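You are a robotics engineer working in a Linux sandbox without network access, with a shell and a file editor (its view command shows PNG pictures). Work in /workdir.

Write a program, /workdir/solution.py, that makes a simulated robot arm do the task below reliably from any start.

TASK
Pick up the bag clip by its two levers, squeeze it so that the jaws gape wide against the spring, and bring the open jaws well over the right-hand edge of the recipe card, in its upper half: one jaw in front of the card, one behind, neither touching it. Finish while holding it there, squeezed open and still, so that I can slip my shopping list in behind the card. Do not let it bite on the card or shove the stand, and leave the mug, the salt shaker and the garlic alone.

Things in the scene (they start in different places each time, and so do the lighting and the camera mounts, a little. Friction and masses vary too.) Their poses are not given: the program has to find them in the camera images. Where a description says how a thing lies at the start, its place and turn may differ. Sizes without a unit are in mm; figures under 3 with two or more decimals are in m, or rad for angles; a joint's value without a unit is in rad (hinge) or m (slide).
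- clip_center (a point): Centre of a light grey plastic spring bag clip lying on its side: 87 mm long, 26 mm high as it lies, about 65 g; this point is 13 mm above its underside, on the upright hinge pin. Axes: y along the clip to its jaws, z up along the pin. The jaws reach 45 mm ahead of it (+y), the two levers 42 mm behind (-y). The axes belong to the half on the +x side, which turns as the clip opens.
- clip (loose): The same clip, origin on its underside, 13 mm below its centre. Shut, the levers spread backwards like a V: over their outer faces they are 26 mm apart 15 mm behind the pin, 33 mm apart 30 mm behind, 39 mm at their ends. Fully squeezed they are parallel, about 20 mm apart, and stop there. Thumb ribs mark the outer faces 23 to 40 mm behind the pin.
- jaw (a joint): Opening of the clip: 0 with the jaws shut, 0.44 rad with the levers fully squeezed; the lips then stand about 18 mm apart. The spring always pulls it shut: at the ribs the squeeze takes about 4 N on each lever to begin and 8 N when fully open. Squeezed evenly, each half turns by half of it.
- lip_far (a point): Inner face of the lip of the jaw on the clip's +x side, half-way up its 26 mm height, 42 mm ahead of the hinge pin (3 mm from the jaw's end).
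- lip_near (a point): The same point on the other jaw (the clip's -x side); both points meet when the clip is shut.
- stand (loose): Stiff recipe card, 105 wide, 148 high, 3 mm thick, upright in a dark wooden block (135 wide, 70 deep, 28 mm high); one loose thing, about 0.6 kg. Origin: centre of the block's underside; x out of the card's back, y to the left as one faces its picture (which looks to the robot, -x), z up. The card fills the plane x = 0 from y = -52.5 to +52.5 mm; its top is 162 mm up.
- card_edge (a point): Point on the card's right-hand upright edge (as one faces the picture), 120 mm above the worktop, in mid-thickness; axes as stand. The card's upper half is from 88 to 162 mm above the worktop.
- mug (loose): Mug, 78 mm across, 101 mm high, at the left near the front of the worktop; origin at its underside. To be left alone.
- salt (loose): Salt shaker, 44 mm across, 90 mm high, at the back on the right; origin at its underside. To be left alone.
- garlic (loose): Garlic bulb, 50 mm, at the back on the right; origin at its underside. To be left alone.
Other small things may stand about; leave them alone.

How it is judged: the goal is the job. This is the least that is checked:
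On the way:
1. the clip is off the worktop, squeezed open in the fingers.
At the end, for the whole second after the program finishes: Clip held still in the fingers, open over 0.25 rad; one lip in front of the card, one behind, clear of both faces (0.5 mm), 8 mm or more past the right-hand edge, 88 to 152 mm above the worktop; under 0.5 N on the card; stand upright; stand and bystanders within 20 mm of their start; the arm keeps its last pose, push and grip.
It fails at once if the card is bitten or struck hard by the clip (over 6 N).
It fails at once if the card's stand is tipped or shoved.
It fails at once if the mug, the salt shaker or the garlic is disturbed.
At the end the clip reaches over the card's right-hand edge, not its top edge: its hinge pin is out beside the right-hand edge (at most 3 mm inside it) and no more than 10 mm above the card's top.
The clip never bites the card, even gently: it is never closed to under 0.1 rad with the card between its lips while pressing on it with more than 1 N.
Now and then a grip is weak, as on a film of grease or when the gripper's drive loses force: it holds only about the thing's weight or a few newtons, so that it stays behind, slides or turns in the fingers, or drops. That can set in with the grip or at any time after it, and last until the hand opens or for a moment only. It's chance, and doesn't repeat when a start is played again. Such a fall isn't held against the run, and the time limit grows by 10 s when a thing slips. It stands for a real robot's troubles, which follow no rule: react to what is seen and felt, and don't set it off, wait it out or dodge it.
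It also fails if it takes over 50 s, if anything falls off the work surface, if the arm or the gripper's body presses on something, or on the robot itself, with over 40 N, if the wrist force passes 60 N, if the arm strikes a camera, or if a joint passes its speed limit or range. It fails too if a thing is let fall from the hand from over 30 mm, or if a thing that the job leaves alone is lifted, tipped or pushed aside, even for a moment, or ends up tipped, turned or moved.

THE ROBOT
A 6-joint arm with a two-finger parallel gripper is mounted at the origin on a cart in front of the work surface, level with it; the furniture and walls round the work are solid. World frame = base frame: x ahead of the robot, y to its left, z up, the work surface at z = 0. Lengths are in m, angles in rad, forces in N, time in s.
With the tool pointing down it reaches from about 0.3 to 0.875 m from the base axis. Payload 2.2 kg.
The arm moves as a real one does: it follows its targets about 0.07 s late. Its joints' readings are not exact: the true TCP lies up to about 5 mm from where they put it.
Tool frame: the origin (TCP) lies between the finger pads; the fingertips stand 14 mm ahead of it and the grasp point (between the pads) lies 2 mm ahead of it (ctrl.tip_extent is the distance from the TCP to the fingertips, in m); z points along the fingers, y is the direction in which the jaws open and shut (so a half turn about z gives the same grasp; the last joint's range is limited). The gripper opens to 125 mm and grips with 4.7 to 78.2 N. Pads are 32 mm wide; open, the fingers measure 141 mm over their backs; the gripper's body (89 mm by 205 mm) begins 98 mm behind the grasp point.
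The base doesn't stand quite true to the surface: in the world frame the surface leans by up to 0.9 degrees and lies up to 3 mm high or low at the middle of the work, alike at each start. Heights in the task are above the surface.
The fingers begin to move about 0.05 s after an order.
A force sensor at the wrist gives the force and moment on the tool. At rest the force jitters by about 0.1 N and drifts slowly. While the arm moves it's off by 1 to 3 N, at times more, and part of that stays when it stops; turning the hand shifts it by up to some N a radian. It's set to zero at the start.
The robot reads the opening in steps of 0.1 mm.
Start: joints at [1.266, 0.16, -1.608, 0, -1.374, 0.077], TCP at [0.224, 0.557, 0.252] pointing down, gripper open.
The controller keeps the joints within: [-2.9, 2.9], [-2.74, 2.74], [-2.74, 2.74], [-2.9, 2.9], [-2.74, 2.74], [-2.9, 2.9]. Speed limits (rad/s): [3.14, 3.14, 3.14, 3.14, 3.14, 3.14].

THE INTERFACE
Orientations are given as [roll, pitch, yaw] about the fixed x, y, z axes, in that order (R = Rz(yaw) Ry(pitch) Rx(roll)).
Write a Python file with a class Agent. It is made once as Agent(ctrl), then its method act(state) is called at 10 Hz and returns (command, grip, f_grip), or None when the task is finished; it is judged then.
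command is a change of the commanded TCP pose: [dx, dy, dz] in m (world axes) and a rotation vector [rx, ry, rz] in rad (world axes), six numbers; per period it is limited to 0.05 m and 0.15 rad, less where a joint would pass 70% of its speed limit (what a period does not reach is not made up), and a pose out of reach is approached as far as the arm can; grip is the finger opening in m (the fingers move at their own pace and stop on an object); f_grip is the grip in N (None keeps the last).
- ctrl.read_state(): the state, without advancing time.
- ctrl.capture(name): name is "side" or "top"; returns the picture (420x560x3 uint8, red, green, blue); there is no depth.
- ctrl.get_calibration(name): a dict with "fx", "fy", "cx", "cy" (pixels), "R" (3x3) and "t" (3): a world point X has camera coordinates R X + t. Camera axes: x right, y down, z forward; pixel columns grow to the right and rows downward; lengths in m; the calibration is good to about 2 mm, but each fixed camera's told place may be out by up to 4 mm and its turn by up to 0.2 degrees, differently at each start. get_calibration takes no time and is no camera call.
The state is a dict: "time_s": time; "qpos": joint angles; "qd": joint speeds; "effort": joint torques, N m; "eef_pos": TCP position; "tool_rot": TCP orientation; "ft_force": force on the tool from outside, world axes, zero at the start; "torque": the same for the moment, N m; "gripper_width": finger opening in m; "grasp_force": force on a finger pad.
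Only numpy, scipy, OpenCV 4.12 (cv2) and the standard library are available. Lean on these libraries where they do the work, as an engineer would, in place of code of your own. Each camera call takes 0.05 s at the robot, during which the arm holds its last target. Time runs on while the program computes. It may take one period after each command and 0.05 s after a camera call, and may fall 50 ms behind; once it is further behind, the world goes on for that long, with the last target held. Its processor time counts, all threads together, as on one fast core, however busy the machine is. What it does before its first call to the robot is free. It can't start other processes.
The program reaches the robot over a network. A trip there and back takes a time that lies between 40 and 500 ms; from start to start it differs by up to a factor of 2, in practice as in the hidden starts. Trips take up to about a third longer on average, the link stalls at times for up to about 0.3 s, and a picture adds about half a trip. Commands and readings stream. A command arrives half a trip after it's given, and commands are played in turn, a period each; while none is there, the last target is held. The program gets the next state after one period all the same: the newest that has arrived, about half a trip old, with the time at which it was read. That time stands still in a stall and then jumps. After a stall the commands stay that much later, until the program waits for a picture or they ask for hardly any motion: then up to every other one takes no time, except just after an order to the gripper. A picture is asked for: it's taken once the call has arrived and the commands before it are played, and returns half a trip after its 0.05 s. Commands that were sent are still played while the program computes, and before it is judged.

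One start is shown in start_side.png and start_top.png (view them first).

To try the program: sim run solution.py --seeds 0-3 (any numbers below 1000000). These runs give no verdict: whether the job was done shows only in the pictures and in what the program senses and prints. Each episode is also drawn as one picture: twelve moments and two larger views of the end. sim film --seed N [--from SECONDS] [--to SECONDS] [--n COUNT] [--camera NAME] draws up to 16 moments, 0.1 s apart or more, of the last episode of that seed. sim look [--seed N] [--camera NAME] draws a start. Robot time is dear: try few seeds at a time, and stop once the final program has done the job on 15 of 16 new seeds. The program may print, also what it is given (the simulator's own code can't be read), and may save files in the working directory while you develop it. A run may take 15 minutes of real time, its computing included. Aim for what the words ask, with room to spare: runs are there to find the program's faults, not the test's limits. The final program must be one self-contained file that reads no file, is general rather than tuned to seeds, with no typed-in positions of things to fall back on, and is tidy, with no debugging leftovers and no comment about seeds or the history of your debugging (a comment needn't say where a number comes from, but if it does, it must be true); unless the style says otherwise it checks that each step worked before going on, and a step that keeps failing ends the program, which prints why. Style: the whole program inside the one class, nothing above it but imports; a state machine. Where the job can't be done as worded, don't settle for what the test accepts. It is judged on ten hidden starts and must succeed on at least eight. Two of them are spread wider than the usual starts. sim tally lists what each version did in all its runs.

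View /workdir/start_side.png

View /workdir/start_top.png

```bash
cd /workdir; ls -la; sim --help; sim run --help; sim look --help; sim film --help; nproc; python3 -V
```

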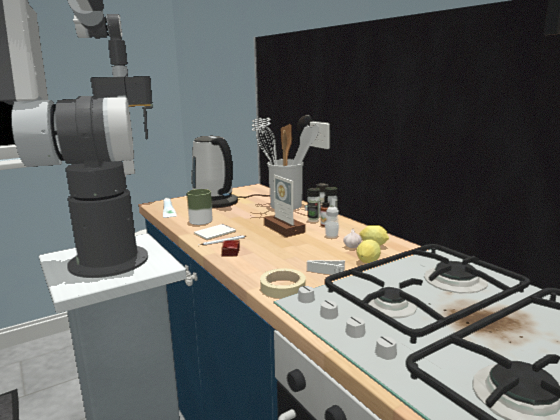

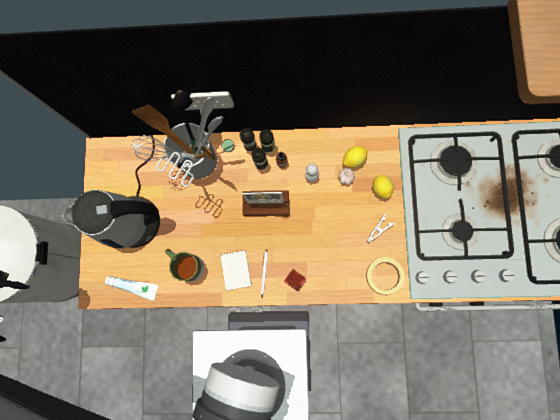

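```text
total 732
drwxr-xr-x  3 agent agent   4096 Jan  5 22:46 .
drwxr-xr-x 23 root  root    4096 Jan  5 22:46 ..
drwxr-xr-x  2 agent agent   4096 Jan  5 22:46 pics
-rw-r--r--  1 agent agent 384596 Jan  1  1970 start_side.png
-rw-r--r--  1 agent agent 348642 Jan  1  1970 start_top.png
usage: sim [-h] {run,look,film,tally} ...

positional arguments:
  {run,look,film,tally}

options:
  -h, --help            show this help message and exit
usage: sim run [-h] [--seeds SEEDS] [--film] program

positional arguments:
  program

options:
  -h, --help     show this help message and exit
  --seeds SEEDS
  --film
usage: sim look [-h] [--seed SEED] [--camera CAMERA]

options:
  -h, --help       show this help message and exit
  --seed SEED
  --camera CAMERA
usage: sim film [-h] [--seed SEED] [--from START] [--to STOP] [--n N]
                [--camera CAMERA]

options:
  -h, --help       show this help message and exit
  --seed SEED
  --from START
  --to STOP
  --n N
  --camera CAMERA
4
Python 3.13.15
```

```bash
cd /workdir; sim tally; for s in 0 1 2; do sim look --seed $s; done; sim look --seed 3 --camera top; ls -la pics; python3 -c "import cv2,scipy,numpy;print(cv2.__version__,scipy.__version__,numpy.__version__)"; pip list 2>/dev/null
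```

```text
no runs yet
picture: /workdir/pics/look_1.png
picture: /workdir/pics/look_2.png
picture: /workdir/pics/look_3.png
picture: /workdir/pics/look_4.png
total 1448
drwxr-xr-x 2 agent agent   4096 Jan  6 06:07 .
drwxr-xr-x 3 agent agent   4096 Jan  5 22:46 ..
-rw-r--r-- 1 agent agent 371079 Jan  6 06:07 look_1.png
-rw-r--r-- 1 agent agent 372422 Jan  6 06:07 look_2.png
-rw-r--r-- 1 agent agent 372115 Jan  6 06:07 look_3.png
-rw-r--r-- 1 agent agent 352972 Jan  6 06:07 look_4.png
4.12.0 1.16.1 2.3.5
```

View /workdir/pics/look_1.png

View /workdir/pics/look_2.png

View /workdir/pics/look_4.png

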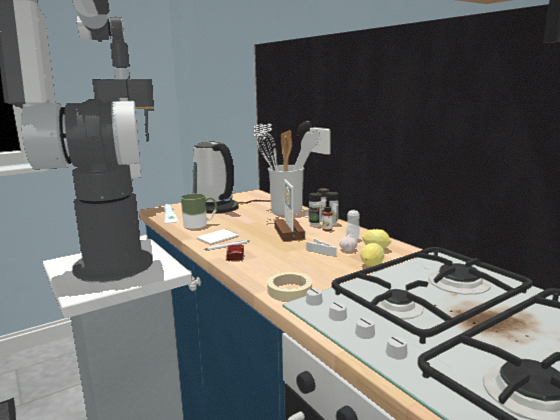

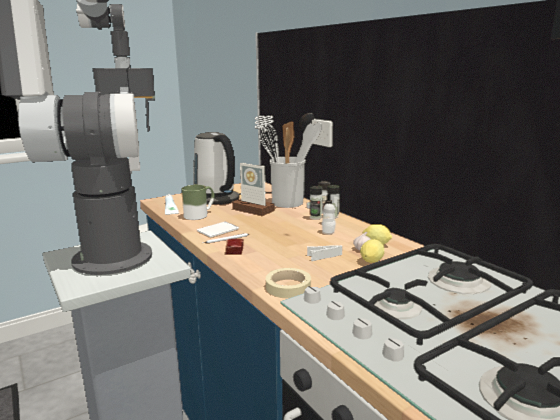

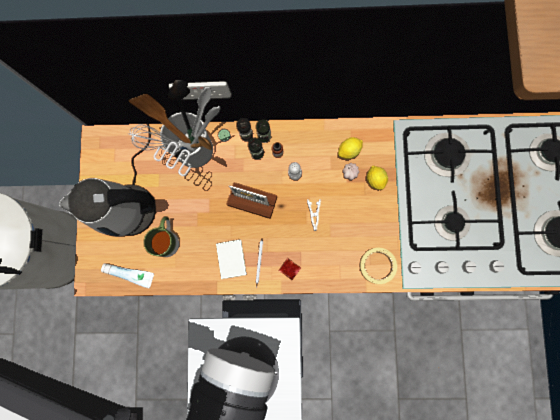

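```bash
cd /workdir; mkdir -p data; cat > probe.py <<'E'
import numpy as np, pickle, os, time
class Agent:
    def __init__(s, ctrl): s.c=ctrl
    def act(s, st):
        d={'st':st}
        for n in ('top','side'):
            d[n]=[s.c.capture(n) for _ in range(2)]; d['cal_'+n]=s.c.get_calibration(n)
            print(n, s.c.read_state()['time_s'])
        tag='%08d'%(abs(d['cal_top']['t'][0])*1e8)
        print(tag, st['time_s'], [a for a in dir(s.c) if a[0]!='_'])
        pickle.dump(d,open('data/start_%s.pkl'%tag,'wb'))
        return None
E
time sim run probe.py --seeds 0-11; ls data pics
```

```text
seed 0: ran (2.3 s)
  peaks (forces smoothed over 0.04 s; joint_speed as a share of its limit): {'wrist_N': 0.14, 'joint_speed': 0.0}
  printed:
    top 0.4333
    side 0.9417
    07250449 0.0 ['PlanningError', 'capture', 'get_calibration', 'read_state', 'tip_extent']
seed 1: ran (2.42 s)
  peaks (forces smoothed over 0.04 s; joint_speed as a share of its limit): {'wrist_N': 0.14, 'joint_speed': 0.0}
  printed:
    top 0.4917
    side 1.0417
    08202565 0.0 ['PlanningError', 'capture', 'get_calibration', 'read_state', 'tip_extent']
seed 2: ran (2.17 s)
  peaks (forces smoothed over 0.04 s; joint_speed as a share of its limit): {'wrist_N': 0.14, 'joint_speed': 0.0}
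  printed:
    top 0.375
    side 0.8167
    06920865 0.0 ['PlanningError', 'capture', 'get_calibration', 'read_state', 'tip_extent']
seed 3: ran (2.43 s)
  peaks (forces smoothed over 0.04 s; joint_speed as a share of its limit): {'wrist_N': 0.14, 'joint_speed': 0.0}
  printed:
    top 0.475
    side 1.0583
    07498494 0.0 ['PlanningError', 'capture', 'get_calibration', 'read_state', 'tip_extent']
seed 4: ran (2.34 s)
  peaks (forces smoothed over 0.04 s; joint_speed as a share of its limit): {'wrist_N': 0.14, 'joint_speed': 0.0}
  printed:
    top 0.45
    side 0.975
    07854610 0.0 ['PlanningError', 'capture', 'get_calibration', 'read_state', 'tip_extent']
seed 5: ran (2.17 s)
  peaks (forces smoothed over 0.04 s; joint_speed as a share of its limit): {'wrist_N': 0.14, 'joint_speed': 0.0}
  printed:
    top 0.3833
    side 0.8083
    07676904 0.0 ['PlanningError', 'capture', 'get_calibration', 'read_state', 'tip_extent']
seed 6: ran (2.64 s)
  peaks (forces smoothed over 0.04 s; joint_speed as a share of its limit): {'wrist_N': 0.14, 'joint_speed': 0.0}
  printed:
    top 0.4833
    side 1.2667
    10297037 0.0 ['PlanningError', 'capture', 'get_calibration', 'read_state', 'tip_extent']
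seed 7: ran (2.11 s)
  peaks (forces smoothed over 0.04 s; joint_speed as a share of its limit): {'wrist_N': 0.14, 'joint_speed': 0.0}
  printed:
    top 0.35
    side 0.7583
    09957355 0.0 ['PlanningError', 'capture', 'get_calibration', 'read_state', 'tip_extent']
seed 8: ran (2.04 s)
  peaks (forces smoothed over 0.04 s; joint_speed as a share of its limit): {'wrist_N': 0.14, 'joint_speed': 0.0}
  printed:
    top 0.3333
    side 0.6917
    07966194 0.0 ['PlanningError', 'capture', 'get_calibration', 'read_state', 'tip_extent']
seed 9: ran (2.34 s)
  peaks (forces smoothed over 0.04 s; joint_speed as a share of its limit): {'wrist_N': 0.14, 'joint_speed': 0.0}
  printed:
    top 0.4417
    side 0.975
    07169374 0.0 ['PlanningError', 'capture', 'get_calibration', 'read_state', 'tip_extent']
seed 10: ran (2.1 s)
  peaks (forces smoothed over 0.04 s; joint_speed as a share of its limit): {'wrist_N': 0.14, 'joint_speed': 0.0}
  printed:
    top 0.35
    side 0.75
    09076043 0.0 ['PlanningError', 'capture', 'get_calibration', 'read_state', 'tip_extent']
seed 11: ran (2.07 s)
  peaks (forces smoothed over 0.04 s; joint_speed as a share of its limit): {'wrist_N': 0.14, 'joint_speed': 0.0}
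  printed:
    top 0.3417
    side 0.7167
    08583150 0.0 ['PlanningError', 'capture', 'get_calibration', 'read_state', 'tip_extent']
12 run
data:
start_06920865.pkl
start_07169374.pkl
start_07250449.pkl
start_07498494.pkl
start_07676904.pkl
start_07854610.pkl
start_07966194.pkl
start_08202565.pkl
start_08583150.pkl
start_09076043.pkl
start_09957355.pkl
start_10297037.pkl

pics:
look_1.png
look_2.png
look_3.png
look_4.png

real	0m30.943s
user	0m0.035s
sys	0m0.009s
```

```bash
cd /workdir; i=0; for t in 07250449 08202565 06920865 07498494 07854610 07676904 10297037 09957355 07966194 07169374 09076043 08583150; do mv data/start_$t.pkl data/s$i.pkl; i=$((i+1)); done
cat > v.py <<'E'
import pickle,numpy as np,cv2
np.set_printoptions(precision=4,suppress=True)
D=[pickle.load(open(f'data/s{i}.pkl','rb')) for i in range(12)]
print(D[0]['st'])
for d in D[:3]:
  for n in('top','side'):
    c=d['cal_'+n];print(n,{k:np.array(v) for k,v in c.items()},-np.array(c['R']).T@c['t'])
print((D[0]['top'][0].astype(float)-D[0]['top'][1]).std())
def mont(n,x0,x1,y0,y1,s,cols):
  ims=[cv2.resize(d[n][0][y0:y1,x0:x1,::-1],None,fx=s,fy=s,interpolation=cv2.INTER_CUBIC) for d in D]
  return np.vstack([np.hstack(ims[i:i+cols]) for i in range(0,12,cols)])
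cv2.imwrite('m_top.png',mont('top',170,430,120,310,2.2,3))
cv2.imwrite('m_side.png',mont('side',210,400,150,300,3,3))
E
python3 v.py
```

View /workdir/m_top.png

View /workdir/m_side.png

```text
{'time_s': 0.0, 'qpos': array([ 1.2657,  0.1601, -1.6079,  0.0024, -1.3741,  0.0767]), 'qd': array([ 0.0008, -0.0002, -0.0001, -0.0005, -0.001 , -0.0001]), 'effort': array([  0.2017, -43.8866,  34.066 ,  -1.8303,   0.0274,   0.0041]), 'eef_pos': array([0.2226, 0.5569, 0.2523]), 'tool_rot': array([-3.1392,  0.0007,  1.1885]), 'ft_force': array([0., 0., 0.]), 'torque': array([-0.    , -0.0006,  0.0004]), 'grasp_force': 0.0, 'gripper_width': 0.124992}
top {'fx': array(482.803), 'fy': array(482.803), 'cx': array(268.7291), 'cy': array(204.684), 'R': array([[ 0.0042, -0.9995, -0.0307],
       [-0.9845,  0.0013, -0.1756],
       [ 0.1755,  0.031 , -0.984 ]]), 't': array([-0.0725,  0.4874,  1.3253])} [ 0.2475 -0.1141  1.3874]
side {'fx': array(449.6446), 'fy': array(449.6446), 'cx': array(281.7106), 'cy': array(207.4705), 'R': array([[ 0.8288, -0.5594, -0.0139],
       [-0.1677, -0.2246, -0.9599],
       [ 0.5339,  0.7979, -0.28  ]]), 't': array([-0.4391,  0.1479,  1.1743])} [-0.2382 -1.1493  0.4647]
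top {'fx': array(482.803), 'fy': array(482.803), 'cx': array(268.7291), 'cy': array(204.684), 'R': array([[-0.0191, -0.9994, -0.028 ],
       [-0.9883,  0.0231, -0.1505],
       [ 0.1511,  0.0248, -0.9882]]), 't': array([-0.082 ,  0.4581,  1.3337])} [ 0.2497 -0.1256  1.3846]
side {'fx': array(449.6446), 'fy': array(449.6446), 'cx': array(281.7106), 'cy': array(207.4705), 'R': array([[ 0.8342, -0.5515, -0.0024],
       [-0.1738, -0.2588, -0.9502],
       [ 0.5234,  0.793 , -0.3117]]), 't': array([-0.4455,  0.1289,  1.1748])} [-0.2208 -1.144   0.4877]
top {'fx': array(482.803), 'fy': array(482.803), 'cx': array(268.7291), 'cy': array(204.684), 'R': array([[-0.0285, -0.9988, -0.0396],
       [-0.985 ,  0.0348, -0.1689],
       [ 0.1701,  0.0342, -0.9848]]), 't': array([-0.0692,  0.4736,  1.3545])} [ 0.2341 -0.132   1.4112]
side {'fx': array(449.6446), 'fy': array(449.6446), 'cx': array(281.7106), 'cy': array(207.4705), 'R': array([[ 0.8383, -0.545 , -0.0122],
       [-0.1619, -0.2276, -0.9602],
       [ 0.5206,  0.8069, -0.2791]]), 't': array([-0.4398,  0.1664,  1.1754])} [-0.2162 -1.1503  0.4825]
1.983658052696154
```

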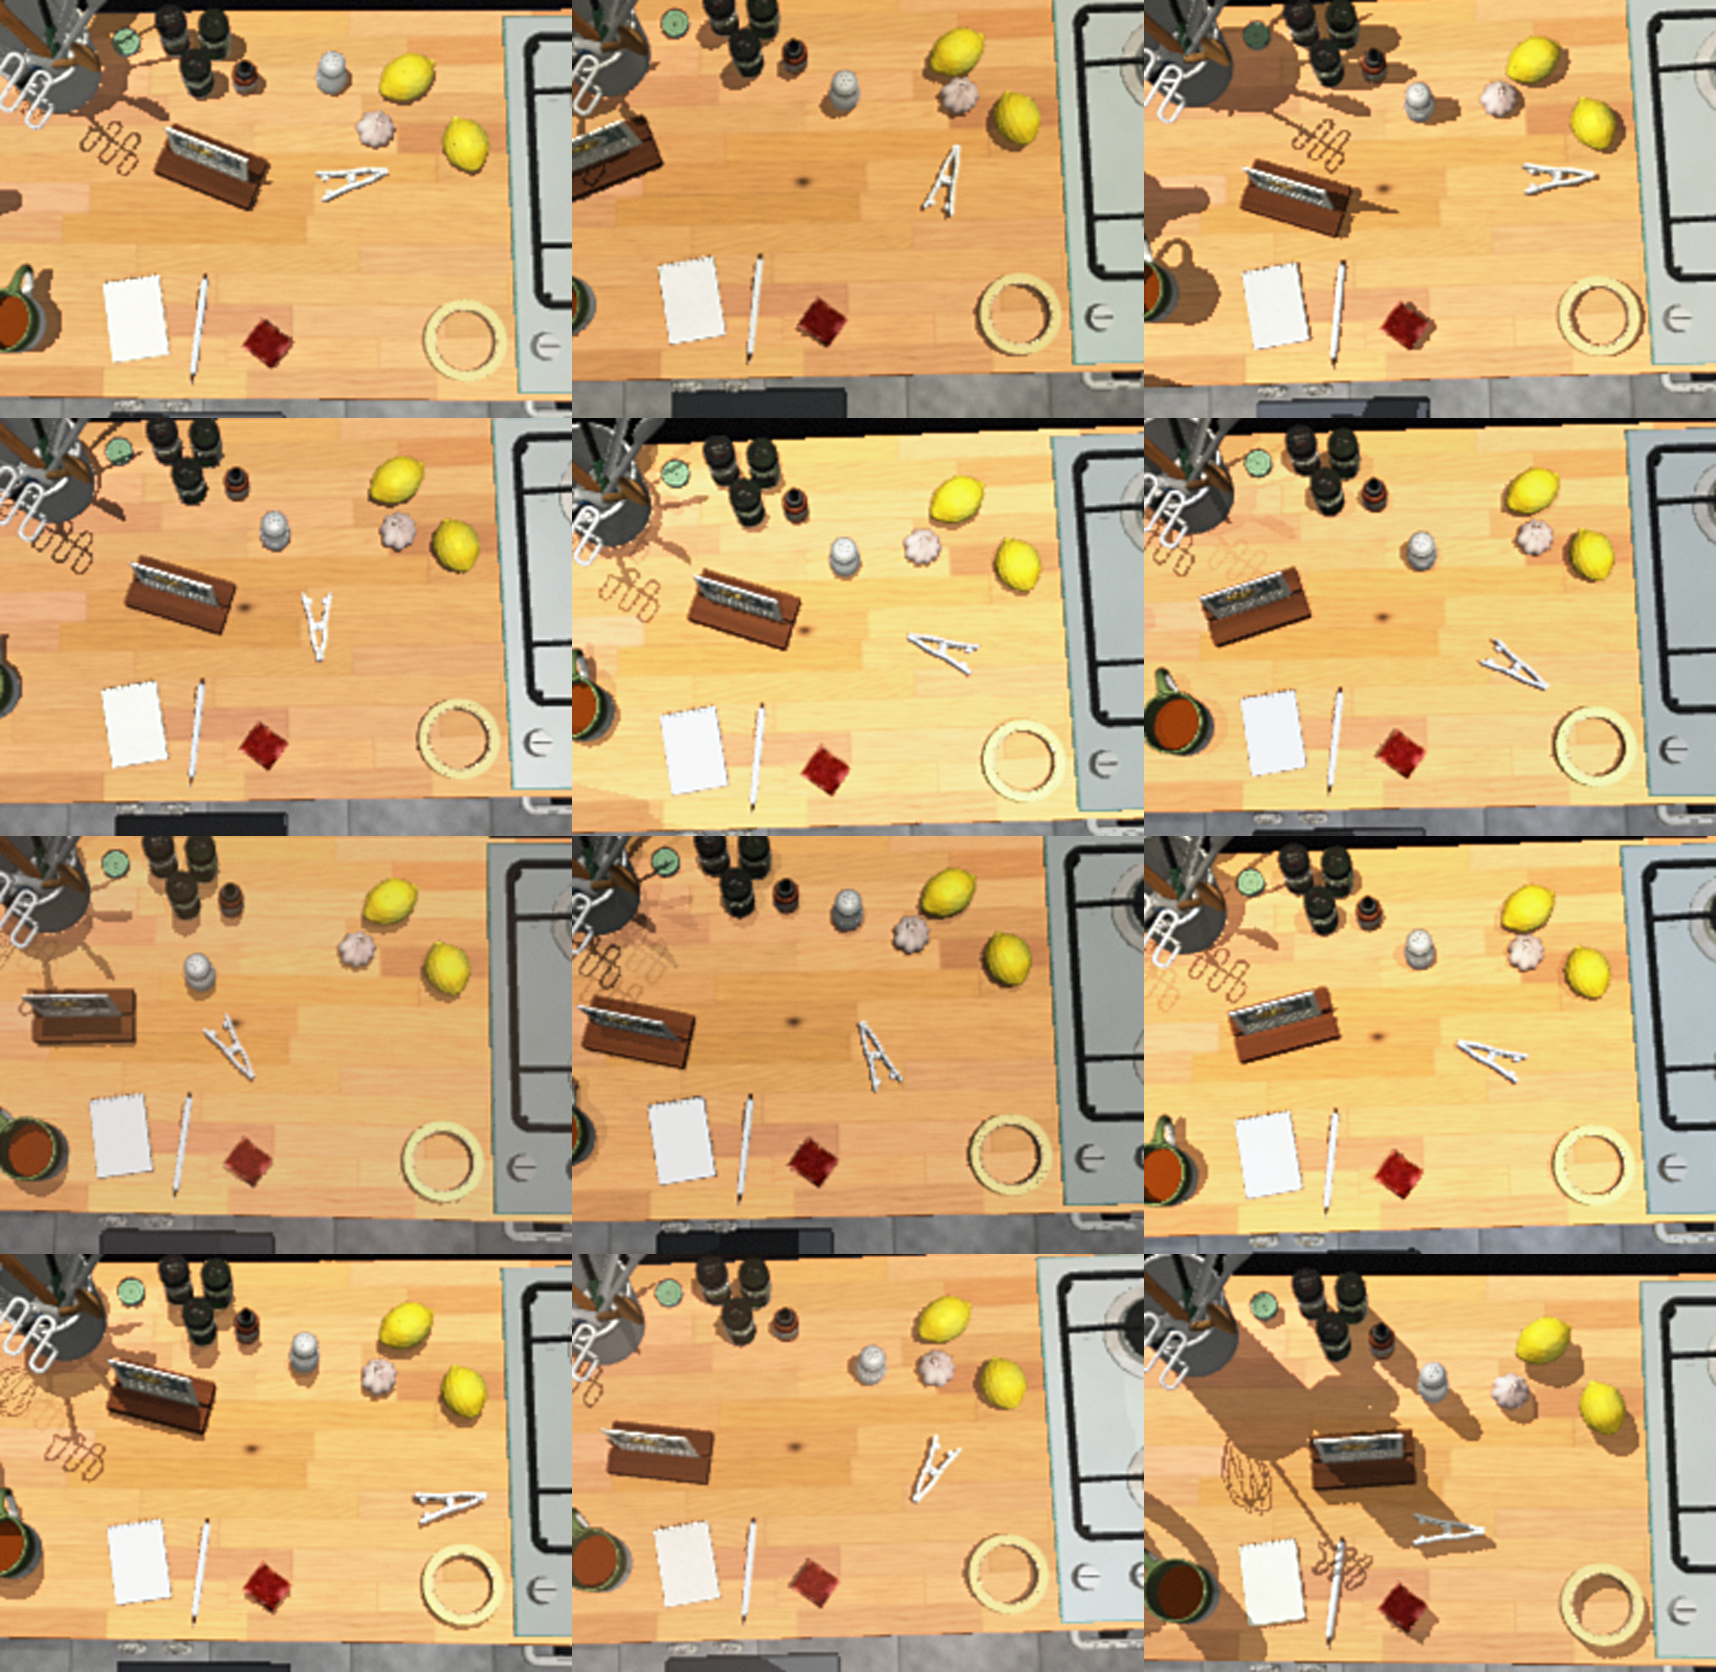

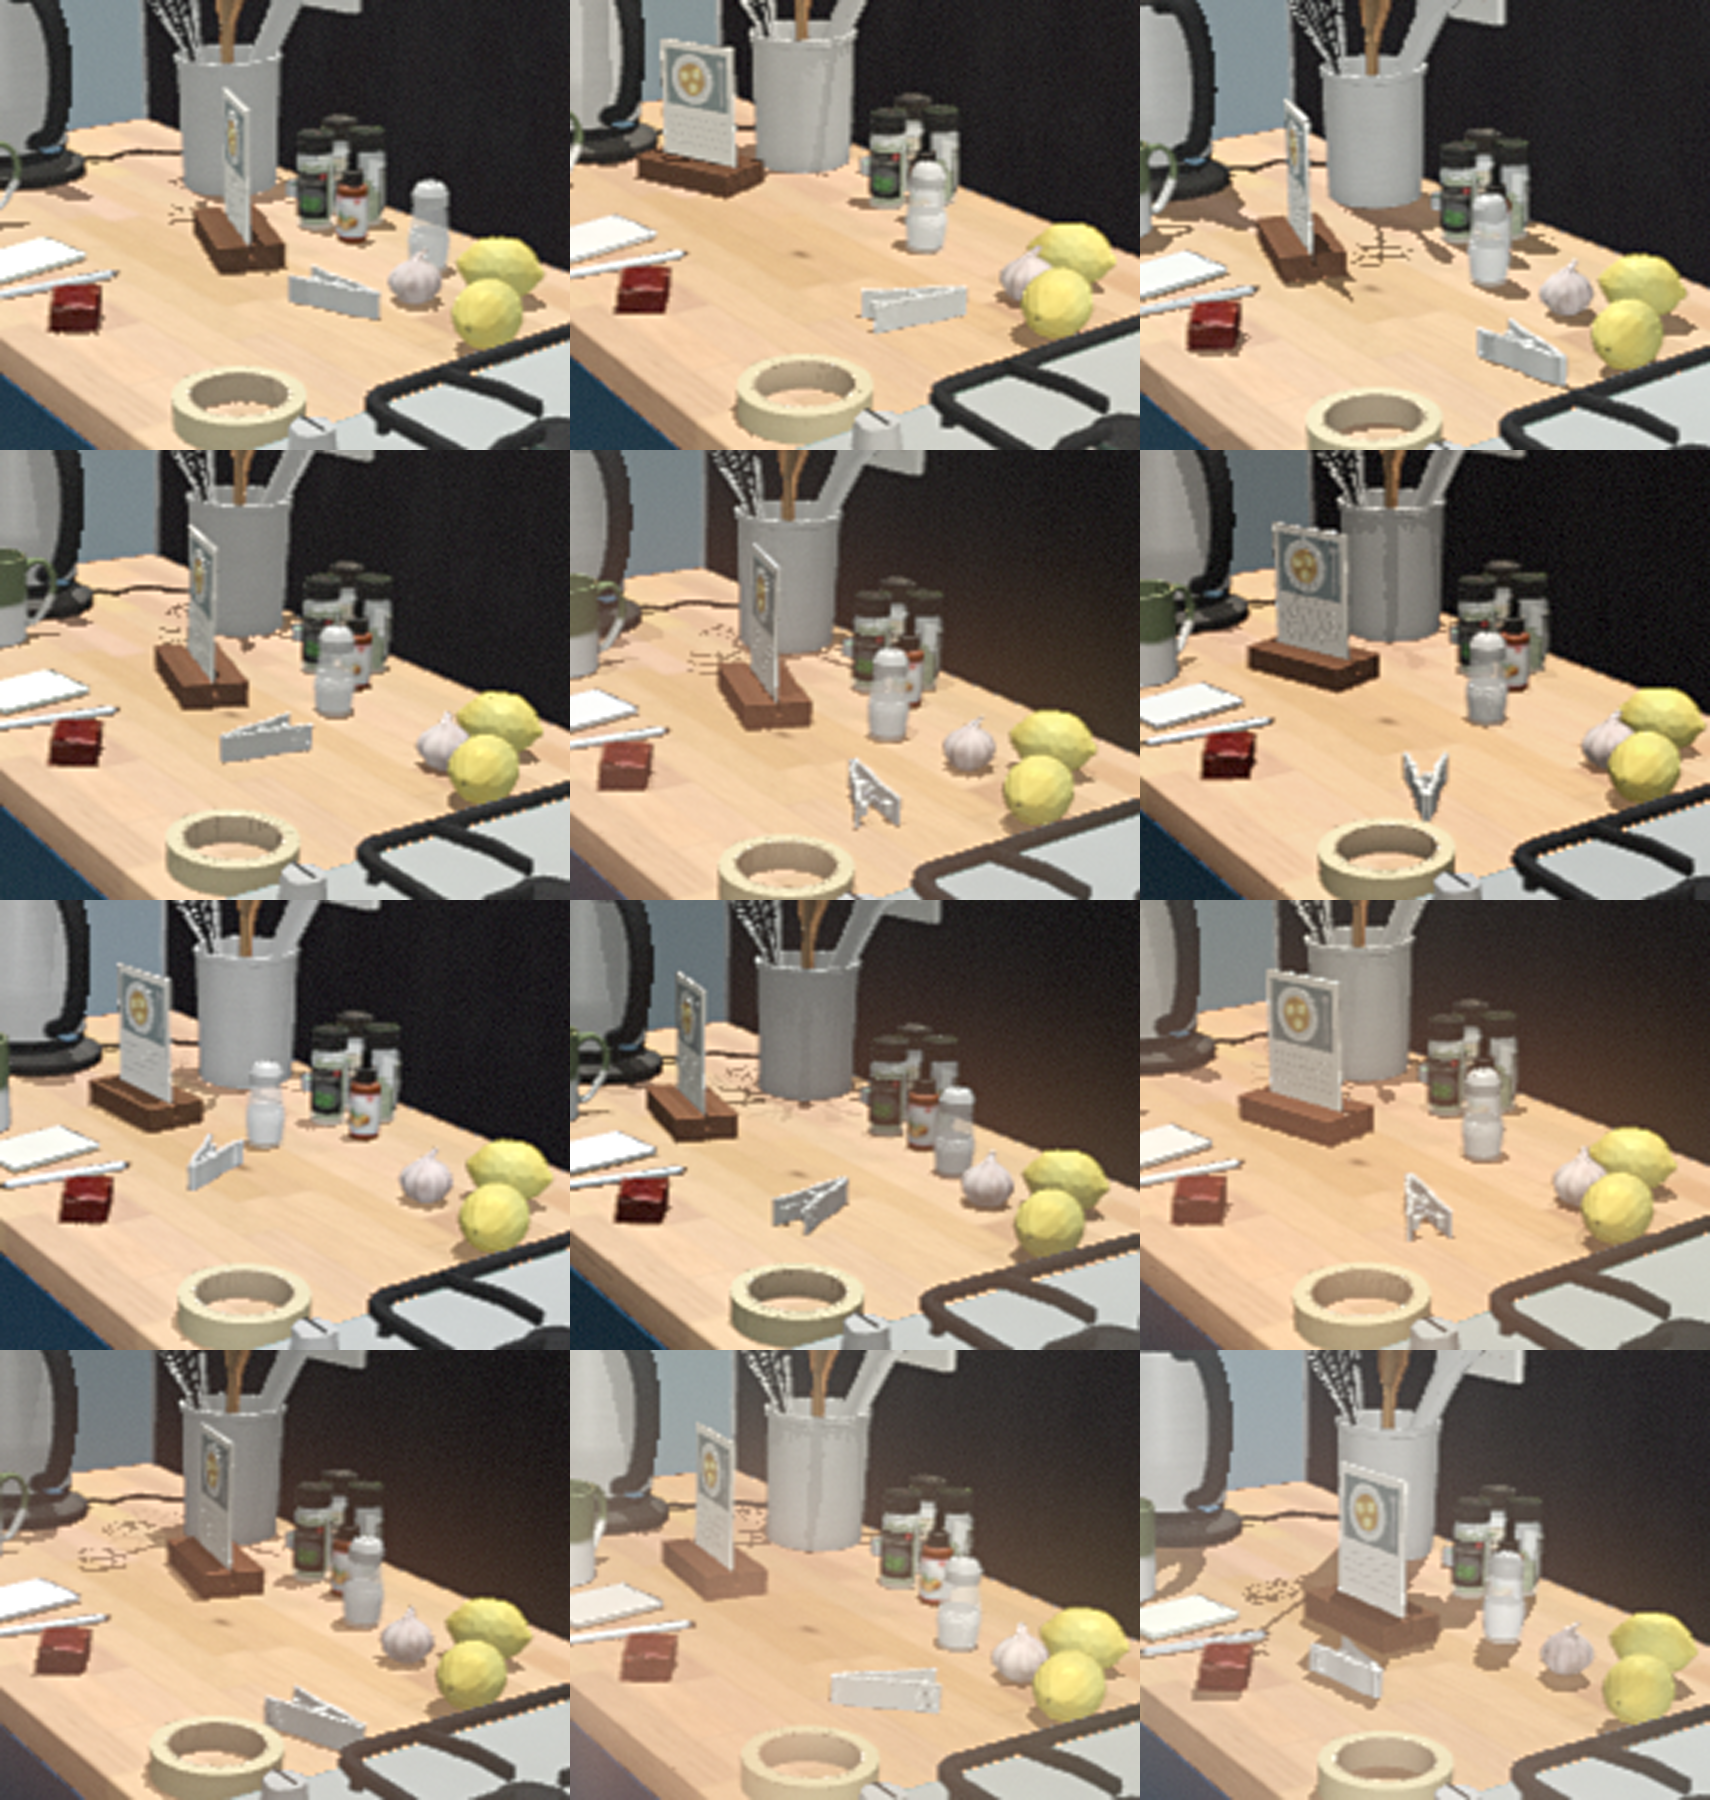

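```bash
cd /workdir; cat > u.py <<'E'
import pickle,numpy as np,cv2
np.set_printoptions(precision=4,suppress=True,linewidth=150)
D=[pickle.load(open(f'data/s{i}.pkl','rb')) for i in range(12)]
def proj(c,X):
    p=np.asarray(X)@np.array(c['R']).T+c['t'];return np.stack([c['fx']*p[...,0]/p[...,2]+c['cx'],c['fy']*p[...,1]/p[...,2]+c['cy']],-1)
def ray(c,u,v):
    R=np.array(c['R']);return -R.T@c['t'],R.T@np.array([(u-c['cx'])/c['fx'],(v-c['cy'])/c['fy'],1])
def back(c,u,v,z):
    o,d=ray(c,u,v);return o+d*(z-o[2])/d[2]
def tri(d,a,b):
    o1,d1=ray(d['cal_top'],*a);o2,d2=ray(d['cal_side'],*b)
    s=np.linalg.lstsq(np.c_[d1,-d2],o2-o1,rcond=None)[0];return o1+s[0]*d1,o2+s[1]*d2
E
cat > v.py <<'E'
from u import *
d=D[0]
def z(im,x,y,w,h,s): return cv2.resize(im[y:y+h,x:x+w,::-1],None,fx=s,fy=s,interpolation=cv2.INTER_NEAREST)
r1=np.hstack([z(d['top'][0],110,60,200,170,4),z(d['side'][0],180,100,200,170,4)])
r2=np.hstack([z(d['top'][0],305,183,50,40,10),z(d['top'][0],236,176,60,40,10),z(D[3]['top'][0],290,195,50,40,10)])
r3=np.hstack([z(D[11]['top'][0],240,190,100,80,5),z(D[5]['side'][0],220,160,120,80,5),z(D[5]['side'][0],280,240,50,40,10)])
cv2.imwrite('m.png',np.vstack([r1,r2,r3]))
E
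python3 v.py
```

View /workdir/m.png

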